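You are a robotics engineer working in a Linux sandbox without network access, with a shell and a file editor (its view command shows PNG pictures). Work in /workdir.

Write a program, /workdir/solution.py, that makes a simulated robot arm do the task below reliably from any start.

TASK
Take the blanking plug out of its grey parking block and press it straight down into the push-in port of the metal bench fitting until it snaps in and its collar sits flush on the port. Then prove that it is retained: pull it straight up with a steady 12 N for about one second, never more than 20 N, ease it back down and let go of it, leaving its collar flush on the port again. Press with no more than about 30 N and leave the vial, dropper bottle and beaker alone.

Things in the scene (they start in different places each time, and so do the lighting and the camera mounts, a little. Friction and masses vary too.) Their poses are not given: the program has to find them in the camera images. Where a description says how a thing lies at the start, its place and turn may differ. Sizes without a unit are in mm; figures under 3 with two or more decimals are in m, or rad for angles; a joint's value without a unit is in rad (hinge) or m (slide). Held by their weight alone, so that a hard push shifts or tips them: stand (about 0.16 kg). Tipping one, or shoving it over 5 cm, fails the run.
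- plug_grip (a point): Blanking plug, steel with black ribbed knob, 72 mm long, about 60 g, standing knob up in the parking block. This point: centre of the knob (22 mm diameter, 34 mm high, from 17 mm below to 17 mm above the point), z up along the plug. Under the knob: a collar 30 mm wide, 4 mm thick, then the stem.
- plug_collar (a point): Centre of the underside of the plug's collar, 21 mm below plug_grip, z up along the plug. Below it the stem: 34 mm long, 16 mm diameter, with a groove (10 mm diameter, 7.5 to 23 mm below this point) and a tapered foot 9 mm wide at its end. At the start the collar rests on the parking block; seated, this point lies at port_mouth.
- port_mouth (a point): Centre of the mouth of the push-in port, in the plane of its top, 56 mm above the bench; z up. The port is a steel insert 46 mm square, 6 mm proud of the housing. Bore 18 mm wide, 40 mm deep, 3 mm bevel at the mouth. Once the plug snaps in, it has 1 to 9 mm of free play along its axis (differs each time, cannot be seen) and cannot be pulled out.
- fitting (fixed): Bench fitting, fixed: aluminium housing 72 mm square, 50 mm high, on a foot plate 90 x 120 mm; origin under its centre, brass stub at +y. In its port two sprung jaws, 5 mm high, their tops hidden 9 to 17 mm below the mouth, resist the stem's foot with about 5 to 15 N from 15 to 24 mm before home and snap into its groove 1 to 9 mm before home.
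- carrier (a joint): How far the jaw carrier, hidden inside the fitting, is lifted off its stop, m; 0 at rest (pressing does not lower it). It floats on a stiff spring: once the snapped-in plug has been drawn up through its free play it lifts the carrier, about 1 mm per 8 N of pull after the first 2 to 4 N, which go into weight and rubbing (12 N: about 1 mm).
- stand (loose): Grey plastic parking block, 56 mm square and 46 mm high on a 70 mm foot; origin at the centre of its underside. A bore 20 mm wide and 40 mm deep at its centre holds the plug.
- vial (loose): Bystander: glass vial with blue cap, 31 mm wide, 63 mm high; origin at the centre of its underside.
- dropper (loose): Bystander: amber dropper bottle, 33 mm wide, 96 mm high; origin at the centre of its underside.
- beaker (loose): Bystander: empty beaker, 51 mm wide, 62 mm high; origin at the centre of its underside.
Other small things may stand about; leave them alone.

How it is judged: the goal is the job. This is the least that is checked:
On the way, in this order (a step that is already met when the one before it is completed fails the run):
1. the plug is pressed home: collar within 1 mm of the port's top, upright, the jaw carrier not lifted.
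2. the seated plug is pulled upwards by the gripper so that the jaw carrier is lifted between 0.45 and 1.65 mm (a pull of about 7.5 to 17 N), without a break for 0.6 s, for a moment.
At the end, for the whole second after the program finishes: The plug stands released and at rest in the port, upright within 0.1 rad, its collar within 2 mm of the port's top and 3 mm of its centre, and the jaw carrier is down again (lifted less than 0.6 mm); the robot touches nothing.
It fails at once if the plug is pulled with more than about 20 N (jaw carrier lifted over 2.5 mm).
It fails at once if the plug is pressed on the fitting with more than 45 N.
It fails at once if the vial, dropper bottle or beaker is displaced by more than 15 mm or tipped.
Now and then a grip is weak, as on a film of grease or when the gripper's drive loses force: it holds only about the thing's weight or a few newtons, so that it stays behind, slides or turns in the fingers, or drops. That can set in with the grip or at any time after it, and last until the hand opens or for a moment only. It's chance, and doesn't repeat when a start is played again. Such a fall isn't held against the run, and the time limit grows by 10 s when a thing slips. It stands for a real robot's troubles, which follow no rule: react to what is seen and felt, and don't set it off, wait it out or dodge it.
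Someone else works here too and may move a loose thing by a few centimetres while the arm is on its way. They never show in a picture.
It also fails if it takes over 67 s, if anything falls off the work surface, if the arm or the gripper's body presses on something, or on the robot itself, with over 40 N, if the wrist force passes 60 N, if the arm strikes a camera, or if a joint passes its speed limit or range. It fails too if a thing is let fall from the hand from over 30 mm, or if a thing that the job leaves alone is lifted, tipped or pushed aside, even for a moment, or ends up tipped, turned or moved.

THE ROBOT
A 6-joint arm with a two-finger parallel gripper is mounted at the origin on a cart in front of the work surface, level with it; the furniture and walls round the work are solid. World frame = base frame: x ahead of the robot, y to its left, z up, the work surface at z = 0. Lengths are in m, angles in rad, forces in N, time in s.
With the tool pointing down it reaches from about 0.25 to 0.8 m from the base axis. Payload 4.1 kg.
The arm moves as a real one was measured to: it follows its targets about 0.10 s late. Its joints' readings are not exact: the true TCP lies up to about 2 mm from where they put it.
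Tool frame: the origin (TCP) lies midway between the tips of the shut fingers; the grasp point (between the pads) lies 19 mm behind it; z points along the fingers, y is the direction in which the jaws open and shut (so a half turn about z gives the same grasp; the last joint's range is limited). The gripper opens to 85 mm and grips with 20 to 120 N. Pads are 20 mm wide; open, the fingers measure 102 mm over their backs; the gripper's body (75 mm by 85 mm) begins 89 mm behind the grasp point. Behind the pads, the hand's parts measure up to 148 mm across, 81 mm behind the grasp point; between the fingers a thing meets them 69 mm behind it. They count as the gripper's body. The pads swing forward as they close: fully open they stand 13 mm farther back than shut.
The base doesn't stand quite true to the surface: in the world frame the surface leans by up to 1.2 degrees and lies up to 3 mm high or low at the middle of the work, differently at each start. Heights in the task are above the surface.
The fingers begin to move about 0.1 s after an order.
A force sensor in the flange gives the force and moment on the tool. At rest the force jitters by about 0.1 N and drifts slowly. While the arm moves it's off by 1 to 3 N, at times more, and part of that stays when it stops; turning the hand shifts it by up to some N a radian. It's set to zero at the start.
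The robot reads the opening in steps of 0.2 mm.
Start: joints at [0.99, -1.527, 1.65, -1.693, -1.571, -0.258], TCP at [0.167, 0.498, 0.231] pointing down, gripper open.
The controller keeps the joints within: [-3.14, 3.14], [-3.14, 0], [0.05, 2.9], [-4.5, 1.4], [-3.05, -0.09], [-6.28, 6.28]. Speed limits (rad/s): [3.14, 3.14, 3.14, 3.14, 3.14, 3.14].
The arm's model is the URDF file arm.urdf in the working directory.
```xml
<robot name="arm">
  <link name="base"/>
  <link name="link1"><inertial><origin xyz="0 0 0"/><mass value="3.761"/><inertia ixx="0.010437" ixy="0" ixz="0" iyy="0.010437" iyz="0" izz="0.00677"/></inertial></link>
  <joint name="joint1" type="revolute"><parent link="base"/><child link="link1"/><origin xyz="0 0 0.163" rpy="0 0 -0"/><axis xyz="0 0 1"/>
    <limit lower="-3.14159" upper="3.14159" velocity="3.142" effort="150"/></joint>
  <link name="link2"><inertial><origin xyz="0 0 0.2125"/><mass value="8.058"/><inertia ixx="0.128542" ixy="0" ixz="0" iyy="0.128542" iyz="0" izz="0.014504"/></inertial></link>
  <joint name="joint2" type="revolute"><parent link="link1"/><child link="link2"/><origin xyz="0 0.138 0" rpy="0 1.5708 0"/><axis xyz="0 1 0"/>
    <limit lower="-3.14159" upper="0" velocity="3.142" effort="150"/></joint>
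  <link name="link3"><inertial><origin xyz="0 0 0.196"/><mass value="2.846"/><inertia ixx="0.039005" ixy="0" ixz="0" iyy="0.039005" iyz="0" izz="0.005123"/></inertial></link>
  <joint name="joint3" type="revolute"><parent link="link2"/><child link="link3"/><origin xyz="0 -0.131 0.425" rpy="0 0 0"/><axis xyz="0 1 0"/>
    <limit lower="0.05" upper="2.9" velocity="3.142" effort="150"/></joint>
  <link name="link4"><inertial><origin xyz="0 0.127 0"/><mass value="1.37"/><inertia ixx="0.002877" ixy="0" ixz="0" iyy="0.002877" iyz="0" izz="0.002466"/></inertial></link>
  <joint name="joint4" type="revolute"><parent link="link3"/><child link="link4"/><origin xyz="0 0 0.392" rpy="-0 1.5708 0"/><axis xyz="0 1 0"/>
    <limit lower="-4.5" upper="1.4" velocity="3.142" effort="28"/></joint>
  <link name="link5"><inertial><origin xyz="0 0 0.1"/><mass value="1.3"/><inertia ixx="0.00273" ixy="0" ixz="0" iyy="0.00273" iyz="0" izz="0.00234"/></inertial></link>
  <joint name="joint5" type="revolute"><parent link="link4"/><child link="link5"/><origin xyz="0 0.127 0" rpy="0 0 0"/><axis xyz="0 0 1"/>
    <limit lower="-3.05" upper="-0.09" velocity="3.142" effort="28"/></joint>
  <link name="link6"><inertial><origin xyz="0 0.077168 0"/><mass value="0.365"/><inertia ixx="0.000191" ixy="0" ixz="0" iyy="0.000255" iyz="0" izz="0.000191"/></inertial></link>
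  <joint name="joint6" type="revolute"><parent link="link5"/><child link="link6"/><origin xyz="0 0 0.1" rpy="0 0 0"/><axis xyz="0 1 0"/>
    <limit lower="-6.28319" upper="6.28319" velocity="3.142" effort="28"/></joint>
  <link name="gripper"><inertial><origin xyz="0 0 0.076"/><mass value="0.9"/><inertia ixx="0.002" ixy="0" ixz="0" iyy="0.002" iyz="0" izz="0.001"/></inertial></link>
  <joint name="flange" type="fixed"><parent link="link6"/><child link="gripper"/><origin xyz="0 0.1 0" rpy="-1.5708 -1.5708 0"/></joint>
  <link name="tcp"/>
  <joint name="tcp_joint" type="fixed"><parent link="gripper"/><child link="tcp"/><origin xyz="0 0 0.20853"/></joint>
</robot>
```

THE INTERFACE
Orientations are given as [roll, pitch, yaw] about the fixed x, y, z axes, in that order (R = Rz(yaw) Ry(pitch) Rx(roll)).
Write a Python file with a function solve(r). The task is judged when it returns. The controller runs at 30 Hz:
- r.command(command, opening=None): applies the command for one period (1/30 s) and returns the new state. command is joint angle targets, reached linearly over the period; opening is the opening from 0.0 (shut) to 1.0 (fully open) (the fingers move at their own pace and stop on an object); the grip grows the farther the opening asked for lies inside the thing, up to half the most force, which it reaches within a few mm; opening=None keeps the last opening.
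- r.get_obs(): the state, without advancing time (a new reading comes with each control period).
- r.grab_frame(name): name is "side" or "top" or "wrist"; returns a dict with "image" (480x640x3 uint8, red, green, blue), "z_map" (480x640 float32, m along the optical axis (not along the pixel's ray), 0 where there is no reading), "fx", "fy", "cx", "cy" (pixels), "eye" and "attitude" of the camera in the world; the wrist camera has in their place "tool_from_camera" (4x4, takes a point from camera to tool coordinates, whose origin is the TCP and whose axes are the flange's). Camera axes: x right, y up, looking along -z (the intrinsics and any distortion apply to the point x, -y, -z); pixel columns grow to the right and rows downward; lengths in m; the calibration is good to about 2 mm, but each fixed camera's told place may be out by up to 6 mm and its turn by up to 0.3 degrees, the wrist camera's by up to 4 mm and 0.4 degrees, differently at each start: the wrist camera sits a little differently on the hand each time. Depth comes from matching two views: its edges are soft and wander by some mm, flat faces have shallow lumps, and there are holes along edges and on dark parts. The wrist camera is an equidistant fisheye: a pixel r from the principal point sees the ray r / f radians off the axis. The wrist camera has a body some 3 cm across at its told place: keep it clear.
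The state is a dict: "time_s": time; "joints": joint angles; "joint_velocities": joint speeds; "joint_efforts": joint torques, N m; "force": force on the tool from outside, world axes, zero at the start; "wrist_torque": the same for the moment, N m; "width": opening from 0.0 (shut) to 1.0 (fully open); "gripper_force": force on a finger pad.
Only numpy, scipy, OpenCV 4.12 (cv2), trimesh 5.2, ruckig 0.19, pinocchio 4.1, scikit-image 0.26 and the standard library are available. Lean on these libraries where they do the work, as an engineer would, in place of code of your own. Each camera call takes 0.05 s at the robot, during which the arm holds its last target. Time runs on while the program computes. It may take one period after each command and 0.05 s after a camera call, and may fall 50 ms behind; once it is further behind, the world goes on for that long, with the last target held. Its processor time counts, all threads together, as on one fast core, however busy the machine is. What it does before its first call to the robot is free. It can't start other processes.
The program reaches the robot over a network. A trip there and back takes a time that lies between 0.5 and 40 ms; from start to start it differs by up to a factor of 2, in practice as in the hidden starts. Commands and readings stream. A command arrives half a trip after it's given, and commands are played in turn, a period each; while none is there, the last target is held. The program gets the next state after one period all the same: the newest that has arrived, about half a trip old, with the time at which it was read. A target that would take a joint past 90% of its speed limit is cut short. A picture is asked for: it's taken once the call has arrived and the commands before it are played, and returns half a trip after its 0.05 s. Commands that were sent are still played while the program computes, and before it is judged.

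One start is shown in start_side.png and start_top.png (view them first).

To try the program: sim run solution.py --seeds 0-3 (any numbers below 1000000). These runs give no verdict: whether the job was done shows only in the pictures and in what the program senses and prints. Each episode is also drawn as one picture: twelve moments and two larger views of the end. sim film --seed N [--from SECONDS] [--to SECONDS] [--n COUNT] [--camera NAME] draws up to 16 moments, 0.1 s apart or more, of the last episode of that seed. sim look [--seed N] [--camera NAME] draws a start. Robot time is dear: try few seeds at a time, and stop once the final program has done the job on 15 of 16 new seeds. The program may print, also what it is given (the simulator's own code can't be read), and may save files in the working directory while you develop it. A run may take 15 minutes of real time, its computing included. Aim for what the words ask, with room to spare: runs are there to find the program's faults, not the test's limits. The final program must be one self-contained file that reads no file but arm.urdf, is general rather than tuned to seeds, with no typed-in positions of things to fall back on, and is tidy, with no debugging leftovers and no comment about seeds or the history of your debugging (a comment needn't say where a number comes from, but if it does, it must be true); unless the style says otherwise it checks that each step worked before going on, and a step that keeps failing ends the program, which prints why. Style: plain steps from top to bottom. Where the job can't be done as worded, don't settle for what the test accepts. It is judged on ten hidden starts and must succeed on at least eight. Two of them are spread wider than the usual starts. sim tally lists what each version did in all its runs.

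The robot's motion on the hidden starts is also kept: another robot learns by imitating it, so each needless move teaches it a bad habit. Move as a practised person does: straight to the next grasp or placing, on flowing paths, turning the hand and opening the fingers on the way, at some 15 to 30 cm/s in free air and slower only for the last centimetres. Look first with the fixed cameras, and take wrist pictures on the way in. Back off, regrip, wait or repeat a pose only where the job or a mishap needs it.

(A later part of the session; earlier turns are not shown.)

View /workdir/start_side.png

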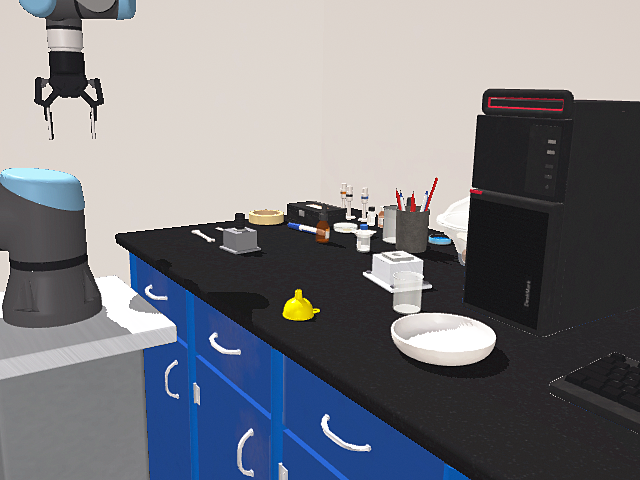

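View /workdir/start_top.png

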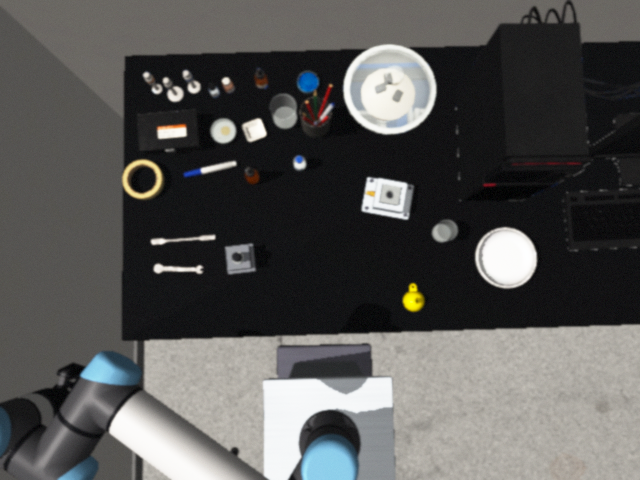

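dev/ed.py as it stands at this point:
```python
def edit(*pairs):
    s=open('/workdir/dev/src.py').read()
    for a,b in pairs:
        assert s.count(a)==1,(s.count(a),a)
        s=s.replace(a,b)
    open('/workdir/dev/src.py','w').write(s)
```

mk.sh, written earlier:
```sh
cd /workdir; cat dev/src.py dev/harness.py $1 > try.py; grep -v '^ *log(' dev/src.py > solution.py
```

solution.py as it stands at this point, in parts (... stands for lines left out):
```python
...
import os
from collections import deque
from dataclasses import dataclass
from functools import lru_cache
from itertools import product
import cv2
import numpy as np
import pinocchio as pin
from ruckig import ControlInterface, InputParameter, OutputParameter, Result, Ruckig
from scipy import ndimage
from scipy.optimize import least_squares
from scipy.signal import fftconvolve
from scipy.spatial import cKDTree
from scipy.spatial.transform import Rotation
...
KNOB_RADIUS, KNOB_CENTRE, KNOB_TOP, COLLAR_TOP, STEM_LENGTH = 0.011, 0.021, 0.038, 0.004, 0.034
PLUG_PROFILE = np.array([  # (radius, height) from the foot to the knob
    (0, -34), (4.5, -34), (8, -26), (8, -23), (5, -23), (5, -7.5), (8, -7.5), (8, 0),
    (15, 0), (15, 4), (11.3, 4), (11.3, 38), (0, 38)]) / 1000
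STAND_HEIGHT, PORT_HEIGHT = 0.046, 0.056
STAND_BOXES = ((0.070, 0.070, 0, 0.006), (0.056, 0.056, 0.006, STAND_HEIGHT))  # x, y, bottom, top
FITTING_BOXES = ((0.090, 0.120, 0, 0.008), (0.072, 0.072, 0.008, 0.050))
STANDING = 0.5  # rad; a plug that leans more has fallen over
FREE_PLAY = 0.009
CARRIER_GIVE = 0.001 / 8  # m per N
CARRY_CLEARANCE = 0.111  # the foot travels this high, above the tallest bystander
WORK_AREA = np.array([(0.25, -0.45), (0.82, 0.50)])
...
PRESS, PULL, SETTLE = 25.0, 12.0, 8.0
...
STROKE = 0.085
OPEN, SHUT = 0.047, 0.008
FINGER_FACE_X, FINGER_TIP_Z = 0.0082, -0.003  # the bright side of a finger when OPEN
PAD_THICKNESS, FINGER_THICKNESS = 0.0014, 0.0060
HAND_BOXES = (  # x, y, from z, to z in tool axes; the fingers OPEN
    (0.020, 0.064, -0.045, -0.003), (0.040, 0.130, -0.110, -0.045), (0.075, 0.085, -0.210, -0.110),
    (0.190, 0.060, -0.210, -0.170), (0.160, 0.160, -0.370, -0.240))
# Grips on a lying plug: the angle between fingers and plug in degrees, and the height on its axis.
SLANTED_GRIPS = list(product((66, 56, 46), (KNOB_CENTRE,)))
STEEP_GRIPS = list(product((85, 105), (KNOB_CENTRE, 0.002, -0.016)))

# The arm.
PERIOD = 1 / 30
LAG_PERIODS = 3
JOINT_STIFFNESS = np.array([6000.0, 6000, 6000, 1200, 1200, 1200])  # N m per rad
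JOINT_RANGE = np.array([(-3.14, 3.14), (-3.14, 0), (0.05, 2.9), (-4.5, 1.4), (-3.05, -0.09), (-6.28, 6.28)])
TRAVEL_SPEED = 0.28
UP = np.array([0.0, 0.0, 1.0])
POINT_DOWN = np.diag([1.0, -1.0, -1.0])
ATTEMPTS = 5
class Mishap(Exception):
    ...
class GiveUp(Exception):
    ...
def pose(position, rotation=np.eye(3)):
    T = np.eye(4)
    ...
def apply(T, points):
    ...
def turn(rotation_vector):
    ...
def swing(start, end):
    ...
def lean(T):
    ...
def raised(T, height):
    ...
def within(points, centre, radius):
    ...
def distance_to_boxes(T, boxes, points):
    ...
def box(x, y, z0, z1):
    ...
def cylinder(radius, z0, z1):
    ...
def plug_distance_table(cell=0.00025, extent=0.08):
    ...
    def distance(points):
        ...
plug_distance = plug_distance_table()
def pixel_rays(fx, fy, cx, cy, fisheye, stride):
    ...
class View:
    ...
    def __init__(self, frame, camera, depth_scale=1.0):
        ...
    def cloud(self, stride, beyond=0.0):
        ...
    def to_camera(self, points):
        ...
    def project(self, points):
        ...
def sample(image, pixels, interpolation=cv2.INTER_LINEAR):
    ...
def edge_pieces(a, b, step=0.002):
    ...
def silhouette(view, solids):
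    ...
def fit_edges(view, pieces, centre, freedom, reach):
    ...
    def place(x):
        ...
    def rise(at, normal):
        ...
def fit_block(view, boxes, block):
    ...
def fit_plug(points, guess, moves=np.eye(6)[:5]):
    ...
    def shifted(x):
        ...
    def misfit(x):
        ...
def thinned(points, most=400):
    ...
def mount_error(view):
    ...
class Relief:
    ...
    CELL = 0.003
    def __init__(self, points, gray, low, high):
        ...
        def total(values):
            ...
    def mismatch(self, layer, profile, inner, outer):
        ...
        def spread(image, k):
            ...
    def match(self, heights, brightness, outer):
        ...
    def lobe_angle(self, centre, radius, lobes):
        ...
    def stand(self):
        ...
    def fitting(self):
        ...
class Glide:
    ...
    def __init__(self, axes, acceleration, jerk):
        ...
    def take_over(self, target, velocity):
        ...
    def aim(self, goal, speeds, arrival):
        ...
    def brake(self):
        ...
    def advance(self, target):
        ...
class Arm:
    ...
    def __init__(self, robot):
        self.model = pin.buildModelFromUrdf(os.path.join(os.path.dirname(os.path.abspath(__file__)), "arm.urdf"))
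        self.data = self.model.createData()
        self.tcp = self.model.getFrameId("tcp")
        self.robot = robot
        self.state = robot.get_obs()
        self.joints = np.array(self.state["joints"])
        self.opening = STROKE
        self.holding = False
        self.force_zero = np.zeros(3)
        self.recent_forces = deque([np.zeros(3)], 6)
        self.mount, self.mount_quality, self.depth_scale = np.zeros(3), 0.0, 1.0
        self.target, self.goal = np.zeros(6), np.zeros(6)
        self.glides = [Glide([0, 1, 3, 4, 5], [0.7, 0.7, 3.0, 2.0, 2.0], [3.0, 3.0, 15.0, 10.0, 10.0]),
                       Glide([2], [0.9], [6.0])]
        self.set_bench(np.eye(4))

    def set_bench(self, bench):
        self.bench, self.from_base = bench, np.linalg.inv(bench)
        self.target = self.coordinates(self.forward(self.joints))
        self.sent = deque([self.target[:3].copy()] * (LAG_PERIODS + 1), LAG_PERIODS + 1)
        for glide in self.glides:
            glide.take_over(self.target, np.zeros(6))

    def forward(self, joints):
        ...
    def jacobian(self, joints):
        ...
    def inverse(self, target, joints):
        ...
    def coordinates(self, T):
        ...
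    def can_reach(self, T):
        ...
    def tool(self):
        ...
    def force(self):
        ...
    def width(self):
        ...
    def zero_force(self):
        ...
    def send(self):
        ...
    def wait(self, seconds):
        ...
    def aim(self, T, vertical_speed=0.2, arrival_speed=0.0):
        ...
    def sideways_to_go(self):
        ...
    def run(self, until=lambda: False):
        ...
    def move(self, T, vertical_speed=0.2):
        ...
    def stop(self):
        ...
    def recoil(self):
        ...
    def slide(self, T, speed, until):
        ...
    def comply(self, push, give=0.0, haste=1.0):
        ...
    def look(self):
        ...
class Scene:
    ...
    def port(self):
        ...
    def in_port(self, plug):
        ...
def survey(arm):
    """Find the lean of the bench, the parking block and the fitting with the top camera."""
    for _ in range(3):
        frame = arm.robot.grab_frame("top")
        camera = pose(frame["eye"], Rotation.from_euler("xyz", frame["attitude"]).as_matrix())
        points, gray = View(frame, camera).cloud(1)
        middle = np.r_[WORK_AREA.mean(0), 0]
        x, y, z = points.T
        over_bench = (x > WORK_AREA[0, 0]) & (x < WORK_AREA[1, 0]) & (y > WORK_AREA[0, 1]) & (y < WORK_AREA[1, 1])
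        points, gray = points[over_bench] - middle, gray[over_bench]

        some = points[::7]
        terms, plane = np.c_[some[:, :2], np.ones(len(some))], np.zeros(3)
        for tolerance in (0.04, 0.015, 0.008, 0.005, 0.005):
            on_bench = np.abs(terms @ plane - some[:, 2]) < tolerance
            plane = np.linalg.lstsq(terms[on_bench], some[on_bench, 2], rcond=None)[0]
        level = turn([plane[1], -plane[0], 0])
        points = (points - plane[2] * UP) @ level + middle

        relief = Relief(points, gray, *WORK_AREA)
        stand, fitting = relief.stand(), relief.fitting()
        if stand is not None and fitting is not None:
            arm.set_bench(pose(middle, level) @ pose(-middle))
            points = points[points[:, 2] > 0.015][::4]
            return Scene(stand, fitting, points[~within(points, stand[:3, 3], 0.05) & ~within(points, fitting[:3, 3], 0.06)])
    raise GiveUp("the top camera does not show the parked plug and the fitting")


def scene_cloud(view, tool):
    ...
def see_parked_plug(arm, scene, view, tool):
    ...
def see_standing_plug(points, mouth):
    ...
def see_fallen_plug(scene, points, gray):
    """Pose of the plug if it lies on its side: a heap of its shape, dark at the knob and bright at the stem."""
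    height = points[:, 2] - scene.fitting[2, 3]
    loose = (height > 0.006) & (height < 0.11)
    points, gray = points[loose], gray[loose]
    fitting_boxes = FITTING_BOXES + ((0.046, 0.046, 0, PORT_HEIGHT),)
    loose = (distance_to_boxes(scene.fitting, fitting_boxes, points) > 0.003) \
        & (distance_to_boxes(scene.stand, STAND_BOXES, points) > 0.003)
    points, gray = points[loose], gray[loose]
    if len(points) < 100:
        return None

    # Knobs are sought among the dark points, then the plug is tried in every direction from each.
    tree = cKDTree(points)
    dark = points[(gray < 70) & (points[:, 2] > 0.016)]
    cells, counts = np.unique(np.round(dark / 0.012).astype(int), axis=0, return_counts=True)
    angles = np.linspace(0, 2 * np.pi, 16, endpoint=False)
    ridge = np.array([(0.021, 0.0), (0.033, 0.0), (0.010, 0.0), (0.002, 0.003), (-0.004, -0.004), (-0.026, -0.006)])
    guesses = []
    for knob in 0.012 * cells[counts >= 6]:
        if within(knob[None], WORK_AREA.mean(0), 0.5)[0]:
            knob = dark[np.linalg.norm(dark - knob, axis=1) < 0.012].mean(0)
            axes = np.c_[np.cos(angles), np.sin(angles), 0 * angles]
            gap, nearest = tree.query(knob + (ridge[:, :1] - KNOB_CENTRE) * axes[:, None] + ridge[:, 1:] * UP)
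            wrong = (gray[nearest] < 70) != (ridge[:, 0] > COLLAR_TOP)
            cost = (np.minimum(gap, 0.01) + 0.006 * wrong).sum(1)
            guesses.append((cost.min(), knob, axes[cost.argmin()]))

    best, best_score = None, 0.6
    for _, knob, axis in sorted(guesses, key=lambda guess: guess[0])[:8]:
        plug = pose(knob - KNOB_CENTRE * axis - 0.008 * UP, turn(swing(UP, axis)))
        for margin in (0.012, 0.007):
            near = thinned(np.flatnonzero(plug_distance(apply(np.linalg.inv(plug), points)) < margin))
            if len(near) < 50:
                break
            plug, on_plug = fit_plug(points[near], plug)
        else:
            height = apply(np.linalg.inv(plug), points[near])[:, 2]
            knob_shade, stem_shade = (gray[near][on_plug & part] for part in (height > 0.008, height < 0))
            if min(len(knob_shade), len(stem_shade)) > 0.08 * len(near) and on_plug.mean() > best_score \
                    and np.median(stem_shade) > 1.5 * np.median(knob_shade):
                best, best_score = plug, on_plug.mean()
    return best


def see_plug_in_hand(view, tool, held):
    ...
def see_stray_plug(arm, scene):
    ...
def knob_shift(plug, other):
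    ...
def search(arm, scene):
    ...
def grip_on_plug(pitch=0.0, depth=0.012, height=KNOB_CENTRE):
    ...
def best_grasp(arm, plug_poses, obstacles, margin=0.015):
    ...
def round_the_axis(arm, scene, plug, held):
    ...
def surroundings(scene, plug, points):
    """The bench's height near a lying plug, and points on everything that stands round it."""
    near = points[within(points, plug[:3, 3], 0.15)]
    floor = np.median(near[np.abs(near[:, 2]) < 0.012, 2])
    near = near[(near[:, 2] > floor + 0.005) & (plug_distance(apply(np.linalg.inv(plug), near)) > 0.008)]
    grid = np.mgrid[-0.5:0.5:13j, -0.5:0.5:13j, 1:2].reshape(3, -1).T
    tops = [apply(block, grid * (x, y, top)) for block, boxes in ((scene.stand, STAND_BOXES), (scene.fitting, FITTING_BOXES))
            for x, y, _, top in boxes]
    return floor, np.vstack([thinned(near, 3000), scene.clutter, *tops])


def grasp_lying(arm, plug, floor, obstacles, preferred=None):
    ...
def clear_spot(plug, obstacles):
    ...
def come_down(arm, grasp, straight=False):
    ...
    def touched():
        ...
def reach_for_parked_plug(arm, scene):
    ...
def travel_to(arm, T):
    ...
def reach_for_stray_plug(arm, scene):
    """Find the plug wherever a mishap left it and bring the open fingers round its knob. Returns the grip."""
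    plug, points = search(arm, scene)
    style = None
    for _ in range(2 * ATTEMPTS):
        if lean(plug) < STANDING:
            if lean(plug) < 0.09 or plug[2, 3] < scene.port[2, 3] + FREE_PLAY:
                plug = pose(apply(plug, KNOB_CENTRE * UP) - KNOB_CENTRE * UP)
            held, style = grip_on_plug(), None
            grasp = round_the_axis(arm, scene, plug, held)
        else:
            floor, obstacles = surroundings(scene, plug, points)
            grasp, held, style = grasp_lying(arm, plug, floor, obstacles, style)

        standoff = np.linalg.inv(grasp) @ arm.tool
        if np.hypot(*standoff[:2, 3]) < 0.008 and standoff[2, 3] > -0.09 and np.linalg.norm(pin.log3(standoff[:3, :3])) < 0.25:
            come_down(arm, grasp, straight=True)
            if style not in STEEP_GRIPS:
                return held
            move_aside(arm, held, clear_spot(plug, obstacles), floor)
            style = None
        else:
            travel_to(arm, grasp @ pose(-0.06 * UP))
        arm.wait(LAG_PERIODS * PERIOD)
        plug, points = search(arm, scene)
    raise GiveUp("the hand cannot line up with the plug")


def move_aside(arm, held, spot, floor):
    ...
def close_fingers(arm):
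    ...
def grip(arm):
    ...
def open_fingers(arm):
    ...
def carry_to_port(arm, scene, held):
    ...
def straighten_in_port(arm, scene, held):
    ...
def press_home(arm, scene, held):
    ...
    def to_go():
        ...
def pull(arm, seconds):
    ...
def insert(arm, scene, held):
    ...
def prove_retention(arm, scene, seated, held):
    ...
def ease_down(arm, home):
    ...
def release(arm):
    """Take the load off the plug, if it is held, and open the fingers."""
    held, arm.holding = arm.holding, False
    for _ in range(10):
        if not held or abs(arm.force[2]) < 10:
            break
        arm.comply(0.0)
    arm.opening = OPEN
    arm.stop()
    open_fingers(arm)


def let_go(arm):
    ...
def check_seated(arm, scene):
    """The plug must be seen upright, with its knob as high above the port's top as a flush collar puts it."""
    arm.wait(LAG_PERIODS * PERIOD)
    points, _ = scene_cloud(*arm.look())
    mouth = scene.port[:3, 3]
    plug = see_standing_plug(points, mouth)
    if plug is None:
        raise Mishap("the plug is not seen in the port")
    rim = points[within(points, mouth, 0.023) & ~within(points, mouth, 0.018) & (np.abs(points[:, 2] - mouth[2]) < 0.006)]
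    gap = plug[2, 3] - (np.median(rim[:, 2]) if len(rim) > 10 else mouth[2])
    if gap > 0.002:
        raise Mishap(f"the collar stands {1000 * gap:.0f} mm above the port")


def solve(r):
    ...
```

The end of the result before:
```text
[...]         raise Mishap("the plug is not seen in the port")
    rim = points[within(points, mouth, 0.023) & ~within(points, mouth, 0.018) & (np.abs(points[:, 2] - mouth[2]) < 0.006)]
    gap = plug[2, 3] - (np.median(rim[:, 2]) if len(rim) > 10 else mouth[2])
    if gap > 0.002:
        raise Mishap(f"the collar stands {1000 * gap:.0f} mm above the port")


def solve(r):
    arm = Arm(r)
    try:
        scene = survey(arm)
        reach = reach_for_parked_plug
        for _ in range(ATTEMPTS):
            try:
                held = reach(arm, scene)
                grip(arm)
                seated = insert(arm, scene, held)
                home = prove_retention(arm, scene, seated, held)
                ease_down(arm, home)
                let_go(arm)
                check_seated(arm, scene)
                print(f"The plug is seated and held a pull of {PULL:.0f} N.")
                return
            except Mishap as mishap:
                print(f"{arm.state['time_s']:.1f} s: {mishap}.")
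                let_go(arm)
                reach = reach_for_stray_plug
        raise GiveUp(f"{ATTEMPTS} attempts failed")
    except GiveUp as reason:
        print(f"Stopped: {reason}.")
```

```bash
cd /workdir; cat > dev/e7.py <<'E'
from ed import edit
edit(("import os\n",""),('os.path.join(os.path.dirname(os.path.abspath(__file__)), "arm.urdf")','"arm.urdf"'),
("self.bench, self.from_base = bench, np.linalg.inv(bench)","self.from_base = np.linalg.inv(bench)"),
("SLANTED_GRIPS = list(product((66, 56, 46), (KNOB_CENTRE,)))","SLANTED_GRIPS = [(angle, KNOB_CENTRE) for angle in (66, 56, 46)]"),
('''            return Scene(stand, fitting, points[~within(points, stand[:3, 3], 0.05) & ~within(points, fitting[:3, 3], 0.06)])
''','''            others = ~within(points, stand[:3, 3], 0.05) & ~within(points, fitting[:3, 3], 0.06)
            return Scene(stand, fitting, points[others])
'''),
('''    tops = [apply(block, grid * (x, y, top)) for block, boxes in ((scene.stand, STAND_BOXES), (scene.fitting, FITTING_BOXES))
            for x, y, _, top in boxes]
''','''    blocks = ((scene.stand, STAND_BOXES), (scene.fitting, FITTING_BOXES))
    tops = [apply(block, grid * (x, y, top)) for block, boxes in blocks for x, y, _, top in boxes]
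'''),
('''        if np.hypot(*standoff[:2, 3]) < 0.008 and standoff[2, 3] > -0.09 and np.linalg.norm(pin.log3(standoff[:3, :3])) < 0.25:
''','''        in_line = np.hypot(*standoff[:2, 3]) < 0.008 and np.linalg.norm(pin.log3(standoff[:3, :3])) < 0.25
        if in_line and standoff[2, 3] > -0.09:
'''),
('''    rim = points[within(points, mouth, 0.023) & ~within(points, mouth, 0.018) & (np.abs(points[:, 2] - mouth[2]) < 0.006)]
''','''    rim = points[within(points, mouth, 0.023) & ~within(points, mouth, 0.018)]
    rim = rim[np.abs(rim[:, 2] - mouth[2]) < 0.006]
'''),
('''    held, arm.holding = arm.holding, False
    for _ in range(10):
        if not held or''','''    was_holding, arm.holding = arm.holding, False
    for _ in range(10):
        if not was_holding or'''),
('''    ridge = np.array([(0.021, 0.0), (0.033, 0.0), (0.010, 0.0), (0.002, 0.003), (-0.004, -0.004), (-0.026, -0.006)])
''','''    ridge = np.array([  # the upper edge of the lying plug: (height on its axis, rise above the knob's edge)
        (0.033, 0.0), (0.021, 0.0), (0.010, 0.0), (0.002, 0.003), (-0.004, -0.004), (-0.026, -0.006)])
'''),
)
E
(cd dev; python3 e7.py); sh dev/mk.sh; grep -n 'log(' solution.py; sim run solution.py --seeds 100-107
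```

```text
seed 100: ran (14.28 s, 0.23 s of it while the program computed)
  peaks (forces smoothed over 0.04 s; joint_speed as a share of its limit): {'wrist_N': 22.7, 'joint_speed': 0.21}
  printed:
    The plug is seated and held a pull of 12 N.
seed 101: ran (14.53 s, 0.2 s of it while the program computed)
  peaks (forces smoothed over 0.04 s; joint_speed as a share of its limit): {'wrist_N': 21.89, 'joint_speed': 0.18}
  printed:
    The plug is seated and held a pull of 12 N.
seed 102: ran (14.87 s, 0.3 s of it while the program computed)
  peaks (forces smoothed over 0.04 s; joint_speed as a share of its limit): {'wrist_N': 22.19, 'joint_speed': 0.2}
  printed:
    The plug is seated and held a pull of 12 N.
seed 103: ran (14.27 s, 0.17 s of it while the program computed)
  peaks (forces smoothed over 0.04 s; joint_speed as a share of its limit): {'wrist_N': 22.25, 'joint_speed': 0.19}
  printed:
    The plug is seated and held a pull of 12 N.
seed 104: ran (18.12 s, 0.12 s of it while the program computed)
  peaks (forces smoothed over 0.04 s; joint_speed as a share of its limit): {'wrist_N': 22.21, 'joint_speed': 0.18}
  printed:
    4.3 s: the plug slipped out of the fingers.
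    The plug is seated and held a pull of 12 N.
seed 105: ran (14.53 s)
  peaks (forces smoothed over 0.04 s; joint_speed as a share of its limit): {'wrist_N': 21.77, 'joint_speed': 0.18}
  printed:
    The plug is seated and held a pull of 12 N.
seed 106: ran (14.16 s, 0.09 s of it while the program computed)
  peaks (forces smoothed over 0.04 s; joint_speed as a share of its limit): {'wrist_N': 21.69, 'joint_speed': 0.19}
  printed:
    The plug is seated and held a pull of 12 N.
seed 107: ran (14.87 s, 0.07 s of it while the program computed)
  peaks (forces smoothed over 0.04 s; joint_speed as a share of its limit): {'wrist_N': 22.16, 'joint_speed': 0.17}
  printed:
    The plug is seated and held a pull of 12 N.
seed 100 drawn, picture: /workdir/pics/film_44_100.png
seed 101 drawn, picture: /workdir/pics/film_44_101.png
seed 102 drawn, picture: /workdir/pics/film_44_102.png
seed 103 drawn, picture: /workdir/pics/film_44_103.png
seed 104 drawn, picture: /workdir/pics/film_44_104.png
seed 105 drawn, picture: /workdir/pics/film_44_105.png
seed 106 drawn, picture: /workdir/pics/film_44_106.png
seed 107 drawn, picture: /workdir/pics/film_44_107.png
8 run
```

```bash
cd /workdir; sim run solution.py --seeds 108-115 | grep -v drawn; python3 - <<'E'
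import cv2,glob,numpy as np
for name,rng in(('a',range(100,108)),('b',range(108,116))):
    ims=[]
    for s in rng:
        im=cv2.imread(sorted(glob.glob(f'pics/film_*_{s}.png'))[-1])[675:]
        im=(255*(im/255)**.7).astype('u1');im=cv2.resize(im,None,fx=.8,fy=.8);cv2.putText(im,str(s),(10,50),0,1,(0,0,255),2);ims.append(im)
    cv2.imwrite(f'dev/{name}.png',np.vstack([np.hstack(ims[i:i+2]) for i in range(0,8,2)]))
E
```

View /workdir/dev/a.png

View /workdir/dev/b.png

```text
seed 108: ran (14.0 s)
  peaks (forces smoothed over 0.04 s; joint_speed as a share of its limit): {'wrist_N': 22.23, 'joint_speed': 0.2}
  printed:
    The plug is seated and held a pull of 12 N.
seed 109: ran (13.73 s, 0.07 s of it while the program computed)
  peaks (forces smoothed over 0.04 s; joint_speed as a share of its limit): {'wrist_N': 23.63, 'joint_speed': 0.19}
  printed:
    The plug is seated and held a pull of 12 N.
seed 110: ran (13.47 s, 0.07 s of it while the program computed)
  peaks (forces smoothed over 0.04 s; joint_speed as a share of its limit): {'wrist_N': 21.9, 'joint_speed': 0.19}
  printed:
    The plug is seated and held a pull of 12 N.
seed 111: ran (15.34 s, 0.12 s of it while the program computed)
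  peaks (forces smoothed over 0.04 s; joint_speed as a share of its limit): {'wrist_N': 22.22, 'joint_speed': 0.19}
  printed:
    The plug is seated and held a pull of 12 N.
seed 112: ran (15.73 s)
  peaks (forces smoothed over 0.04 s; joint_speed as a share of its limit): {'wrist_N': 22.4, 'joint_speed': 0.2}
  printed:
    The plug is seated and held a pull of 12 N.
seed 113: ran (13.71 s, 0.05 s of it while the program computed)
  peaks (forces smoothed over 0.04 s; joint_speed as a share of its limit): {'wrist_N': 21.8, 'joint_speed': 0.19}
  printed:
    The plug is seated and held a pull of 12 N.
seed 114: ran (14.45 s)
  peaks (forces smoothed over 0.04 s; joint_speed as a share of its limit): {'wrist_N': 21.91, 'joint_speed': 0.2}
  printed:
    The plug is seated and held a pull of 12 N.
seed 115: ran (13.82 s)
  peaks (forces smoothed over 0.04 s; joint_speed as a share of its limit): {'wrist_N': 22.46, 'joint_speed': 0.2}
  printed:
    The plug is seated and held a pull of 12 N.
8 run
```

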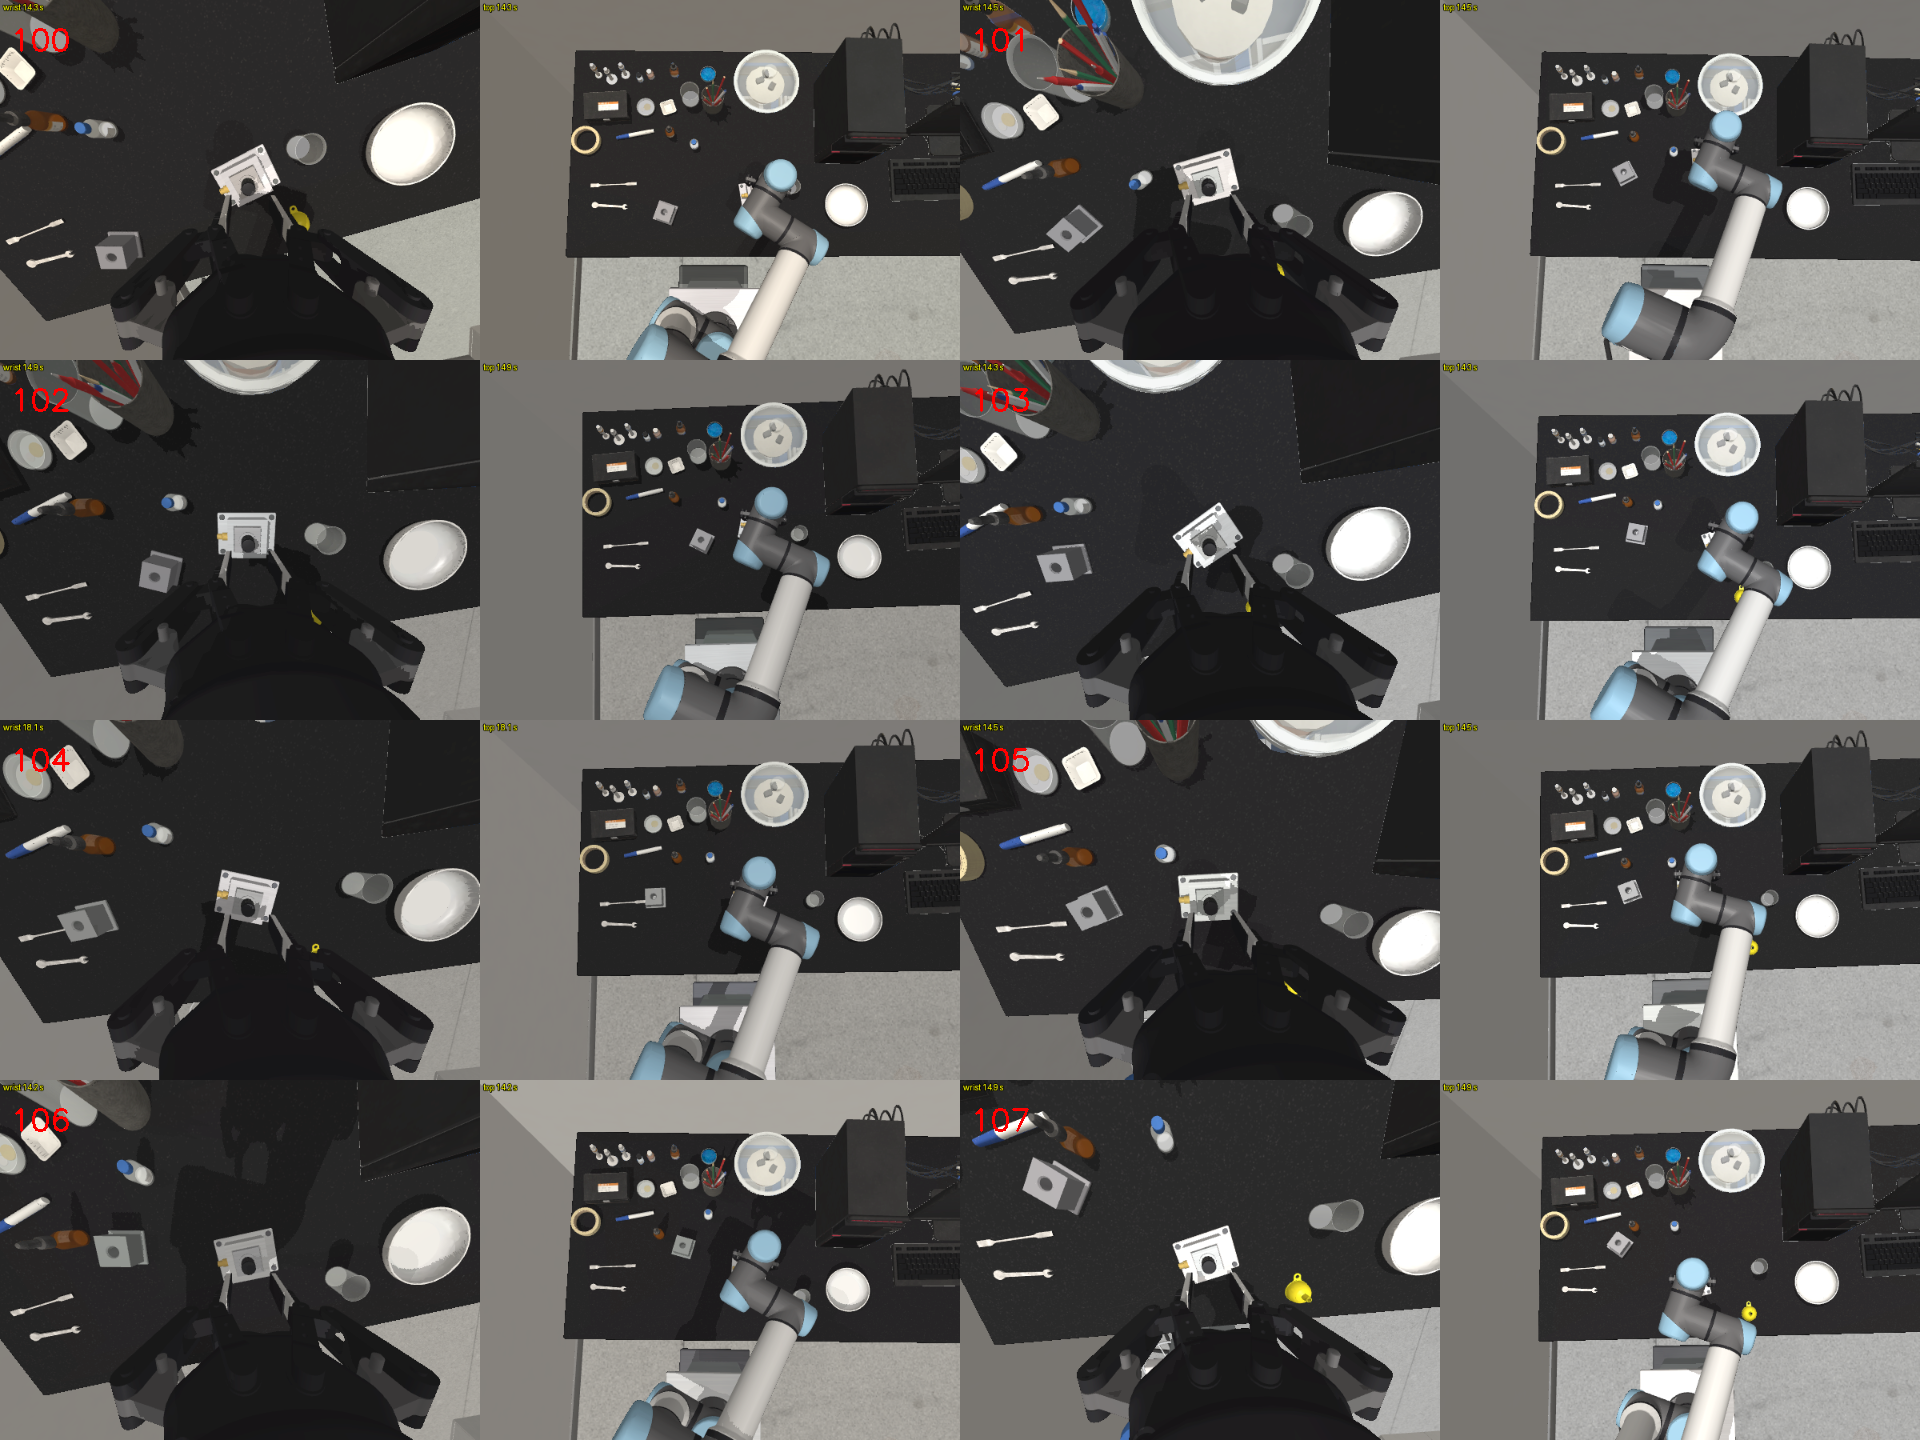

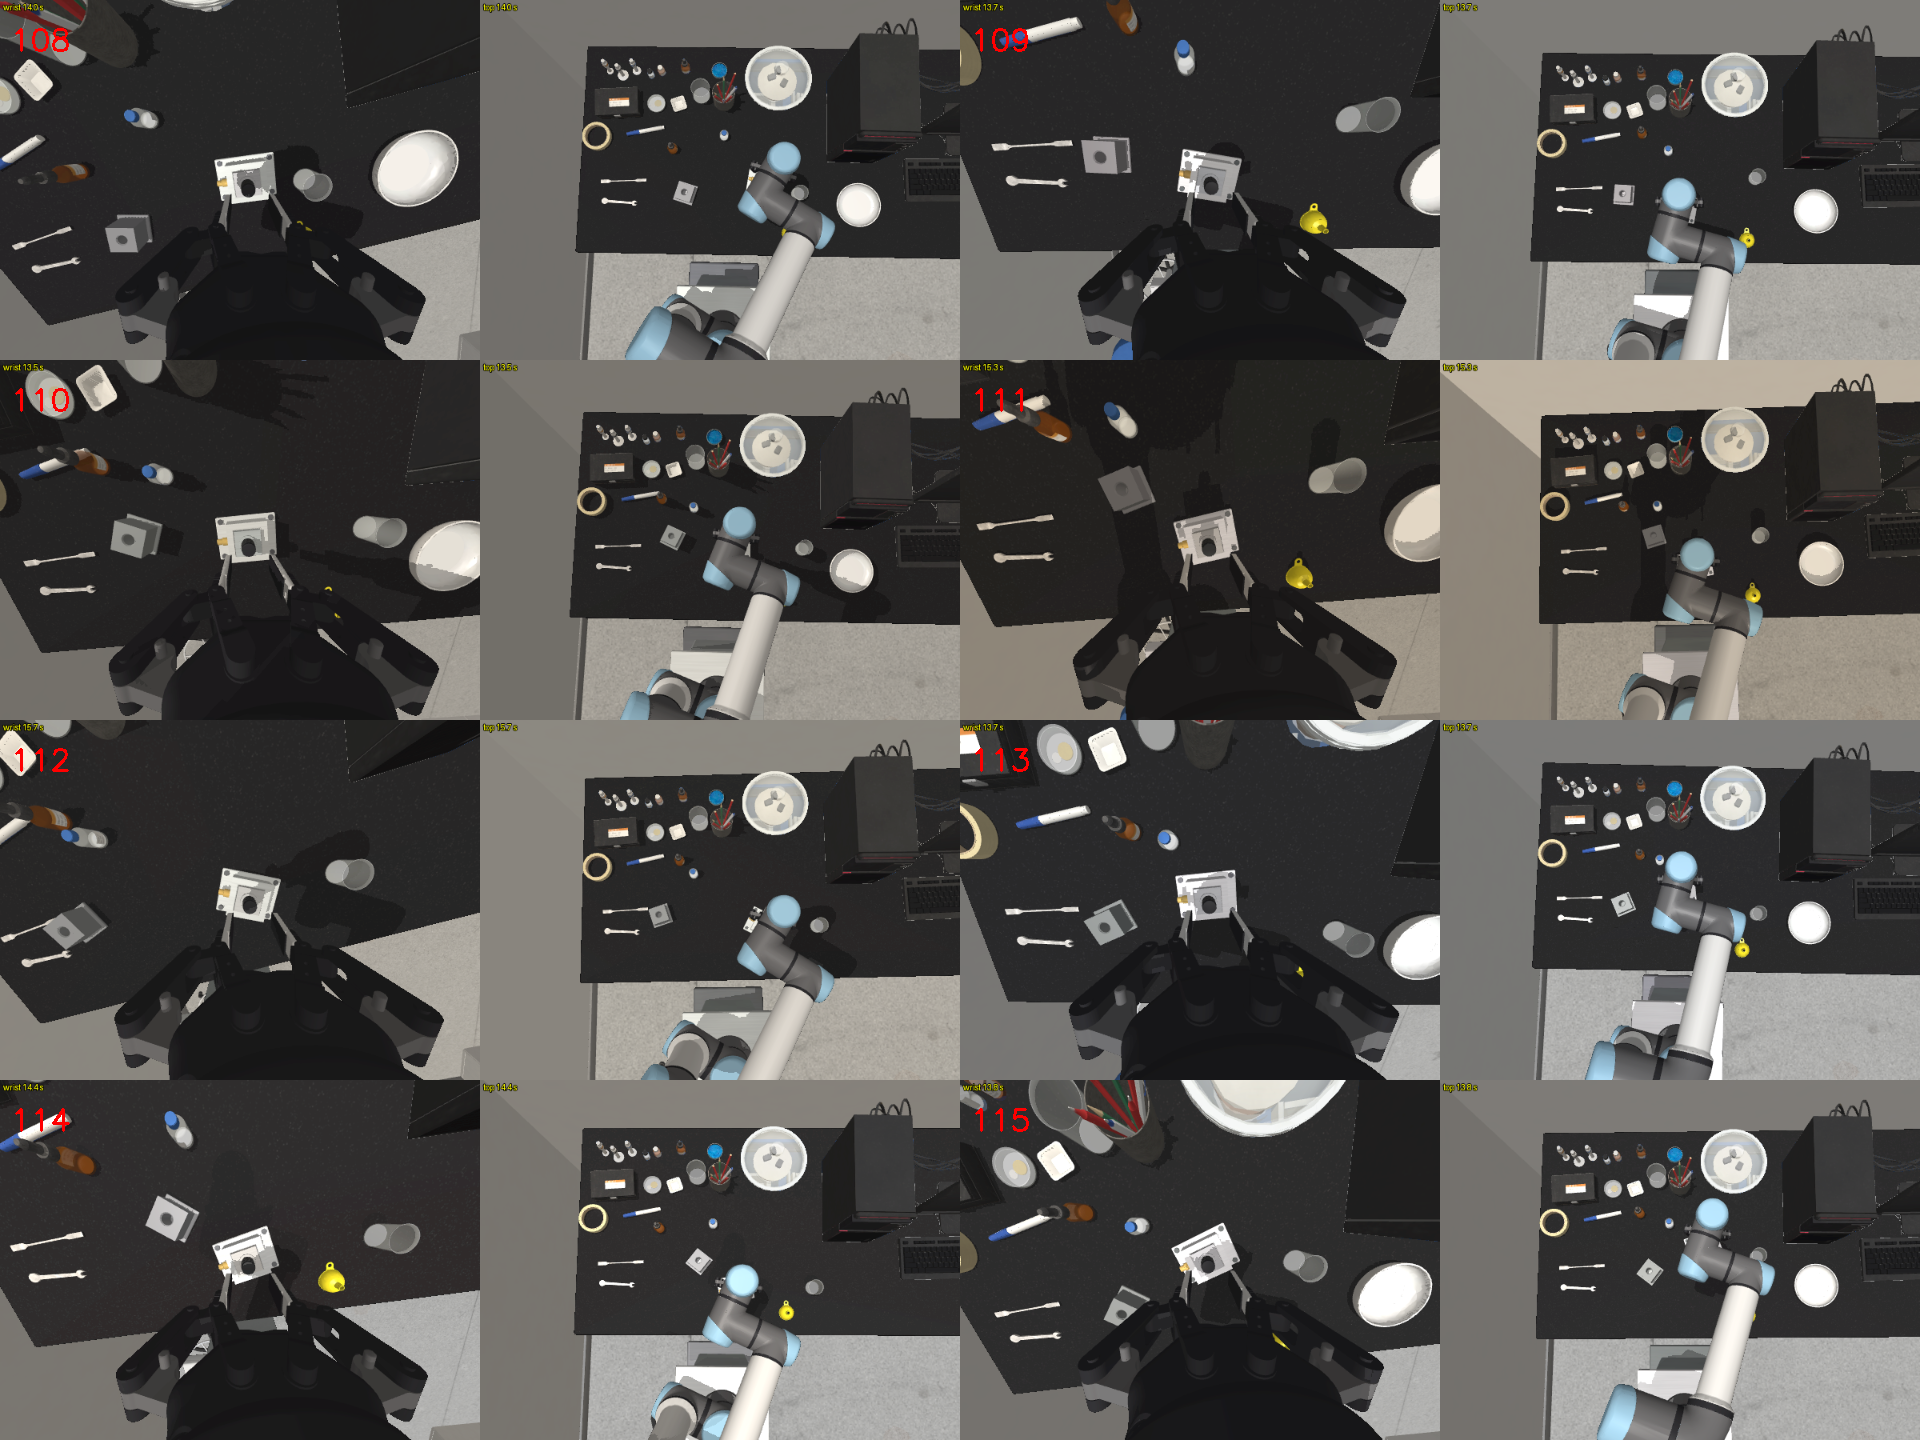

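```bash
cd /workdir; rm -rf try.py __pycache__ dev/*.pkl; sim tally | tail -20; grep -n -i -E 'seed|debug|pickle|log\(' solution.py; ls
```

```text
version 1, dev/cap.py: 6 runs, on seeds 0-5; peak wrist force 0 N, highest fall 0 mm, largest shift of a thing to be left alone 1 mm
version 2, dev/ex.py: 3 runs, on seeds 0-2; peak wrist force 22 N, highest fall 0 mm, largest shift of a thing to be left alone 6 mm
version 3, try.py: 3 runs, on seeds 0-2; peak wrist force 22 N, highest fall 0 mm, largest shift of a thing to be left alone 1 mm
version 4, try.py: 6 runs, on seeds 3-8; peak wrist force 23 N, highest fall 0 mm, largest shift of a thing to be left alone 1 mm
version 5, try.py: 4 runs, on seeds 10-13; peak wrist force 62 N, highest fall 69 mm, largest shift of a thing to be left alone 1 mm
version 6, try.py: 3 runs, on seeds 10-12; peak wrist force 6 N, highest fall 88 mm, largest shift of a thing to be left alone 0 mm
version 7, try.py: 3 runs, on seeds 10-12; peak wrist force 23 N, highest fall 90 mm, largest shift of a thing to be left alone 0 mm
version 8, try.py: 4 runs, on seeds 0-3; peak wrist force 28 N, highest fall 17 mm, largest shift of a thing to be left alone 1 mm
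version 9, try.py: 4 runs, on seeds 20-23; peak wrist force 23 N, highest fall 141 mm, largest shift of a thing to be left alone 14 mm
version 10, solution.py as it stands: 16 runs, on seeds 100-115; peak wrist force 24 N, highest fall 0 mm, largest shift of a thing to be left alone 1 mm
arm.urdf
dev
pics
solution.py
start_side.png
start_top.png
```

```bash
cd /workdir; sim film --seed 21 --from 5.4 --to 14 --n 12 --camera side; sim film --seed 21 --from 5.5 --to 7.0 --n 12 --camera side
```

```text
picture: /workdir/pics/part_1_21.png
picture: /workdir/pics/part_2_21.png
```

View /workdir/pics/part_2_21.png

View /workdir/pics/part_1_21.png

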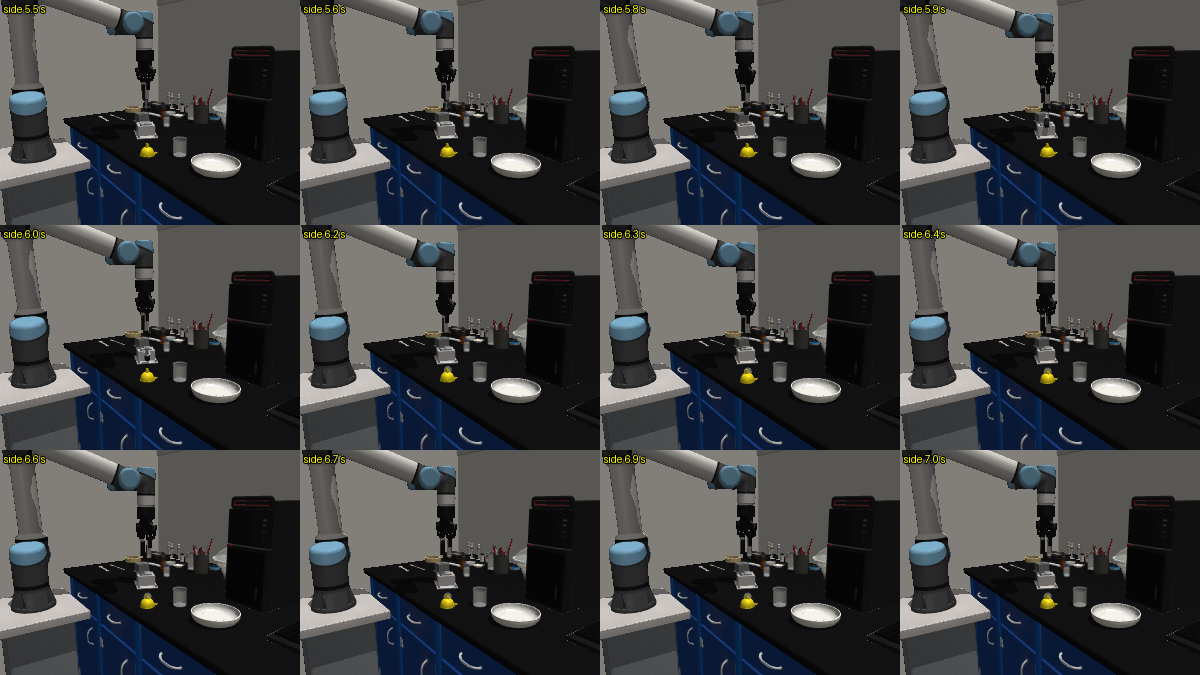

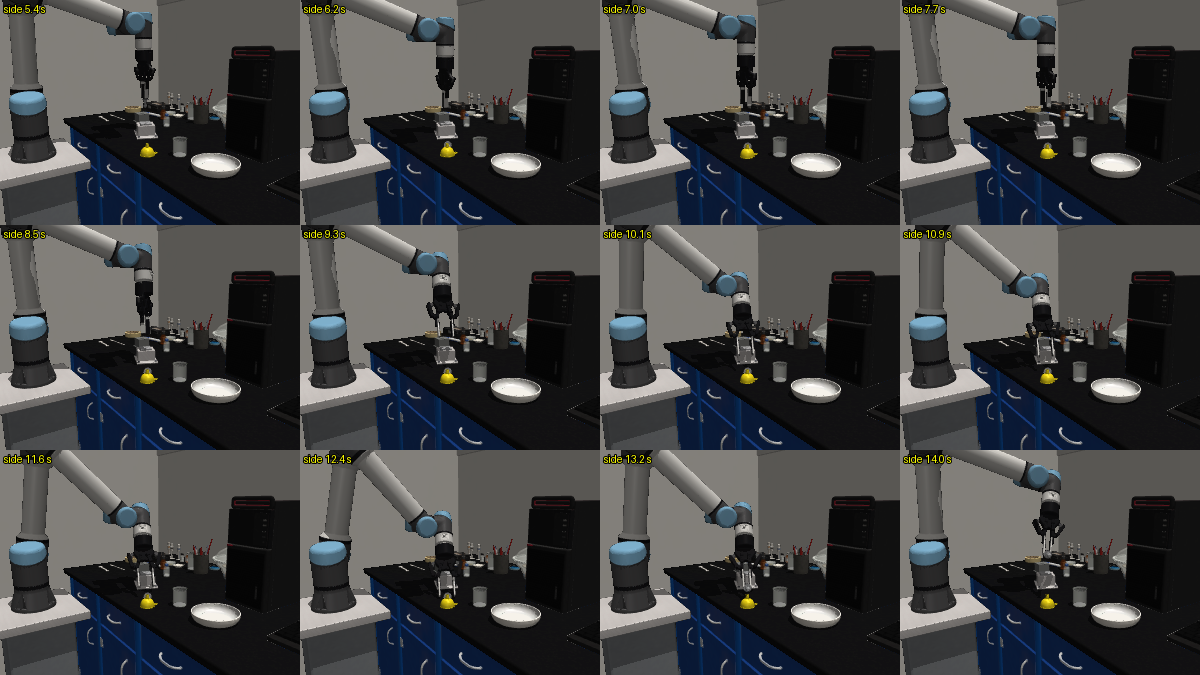

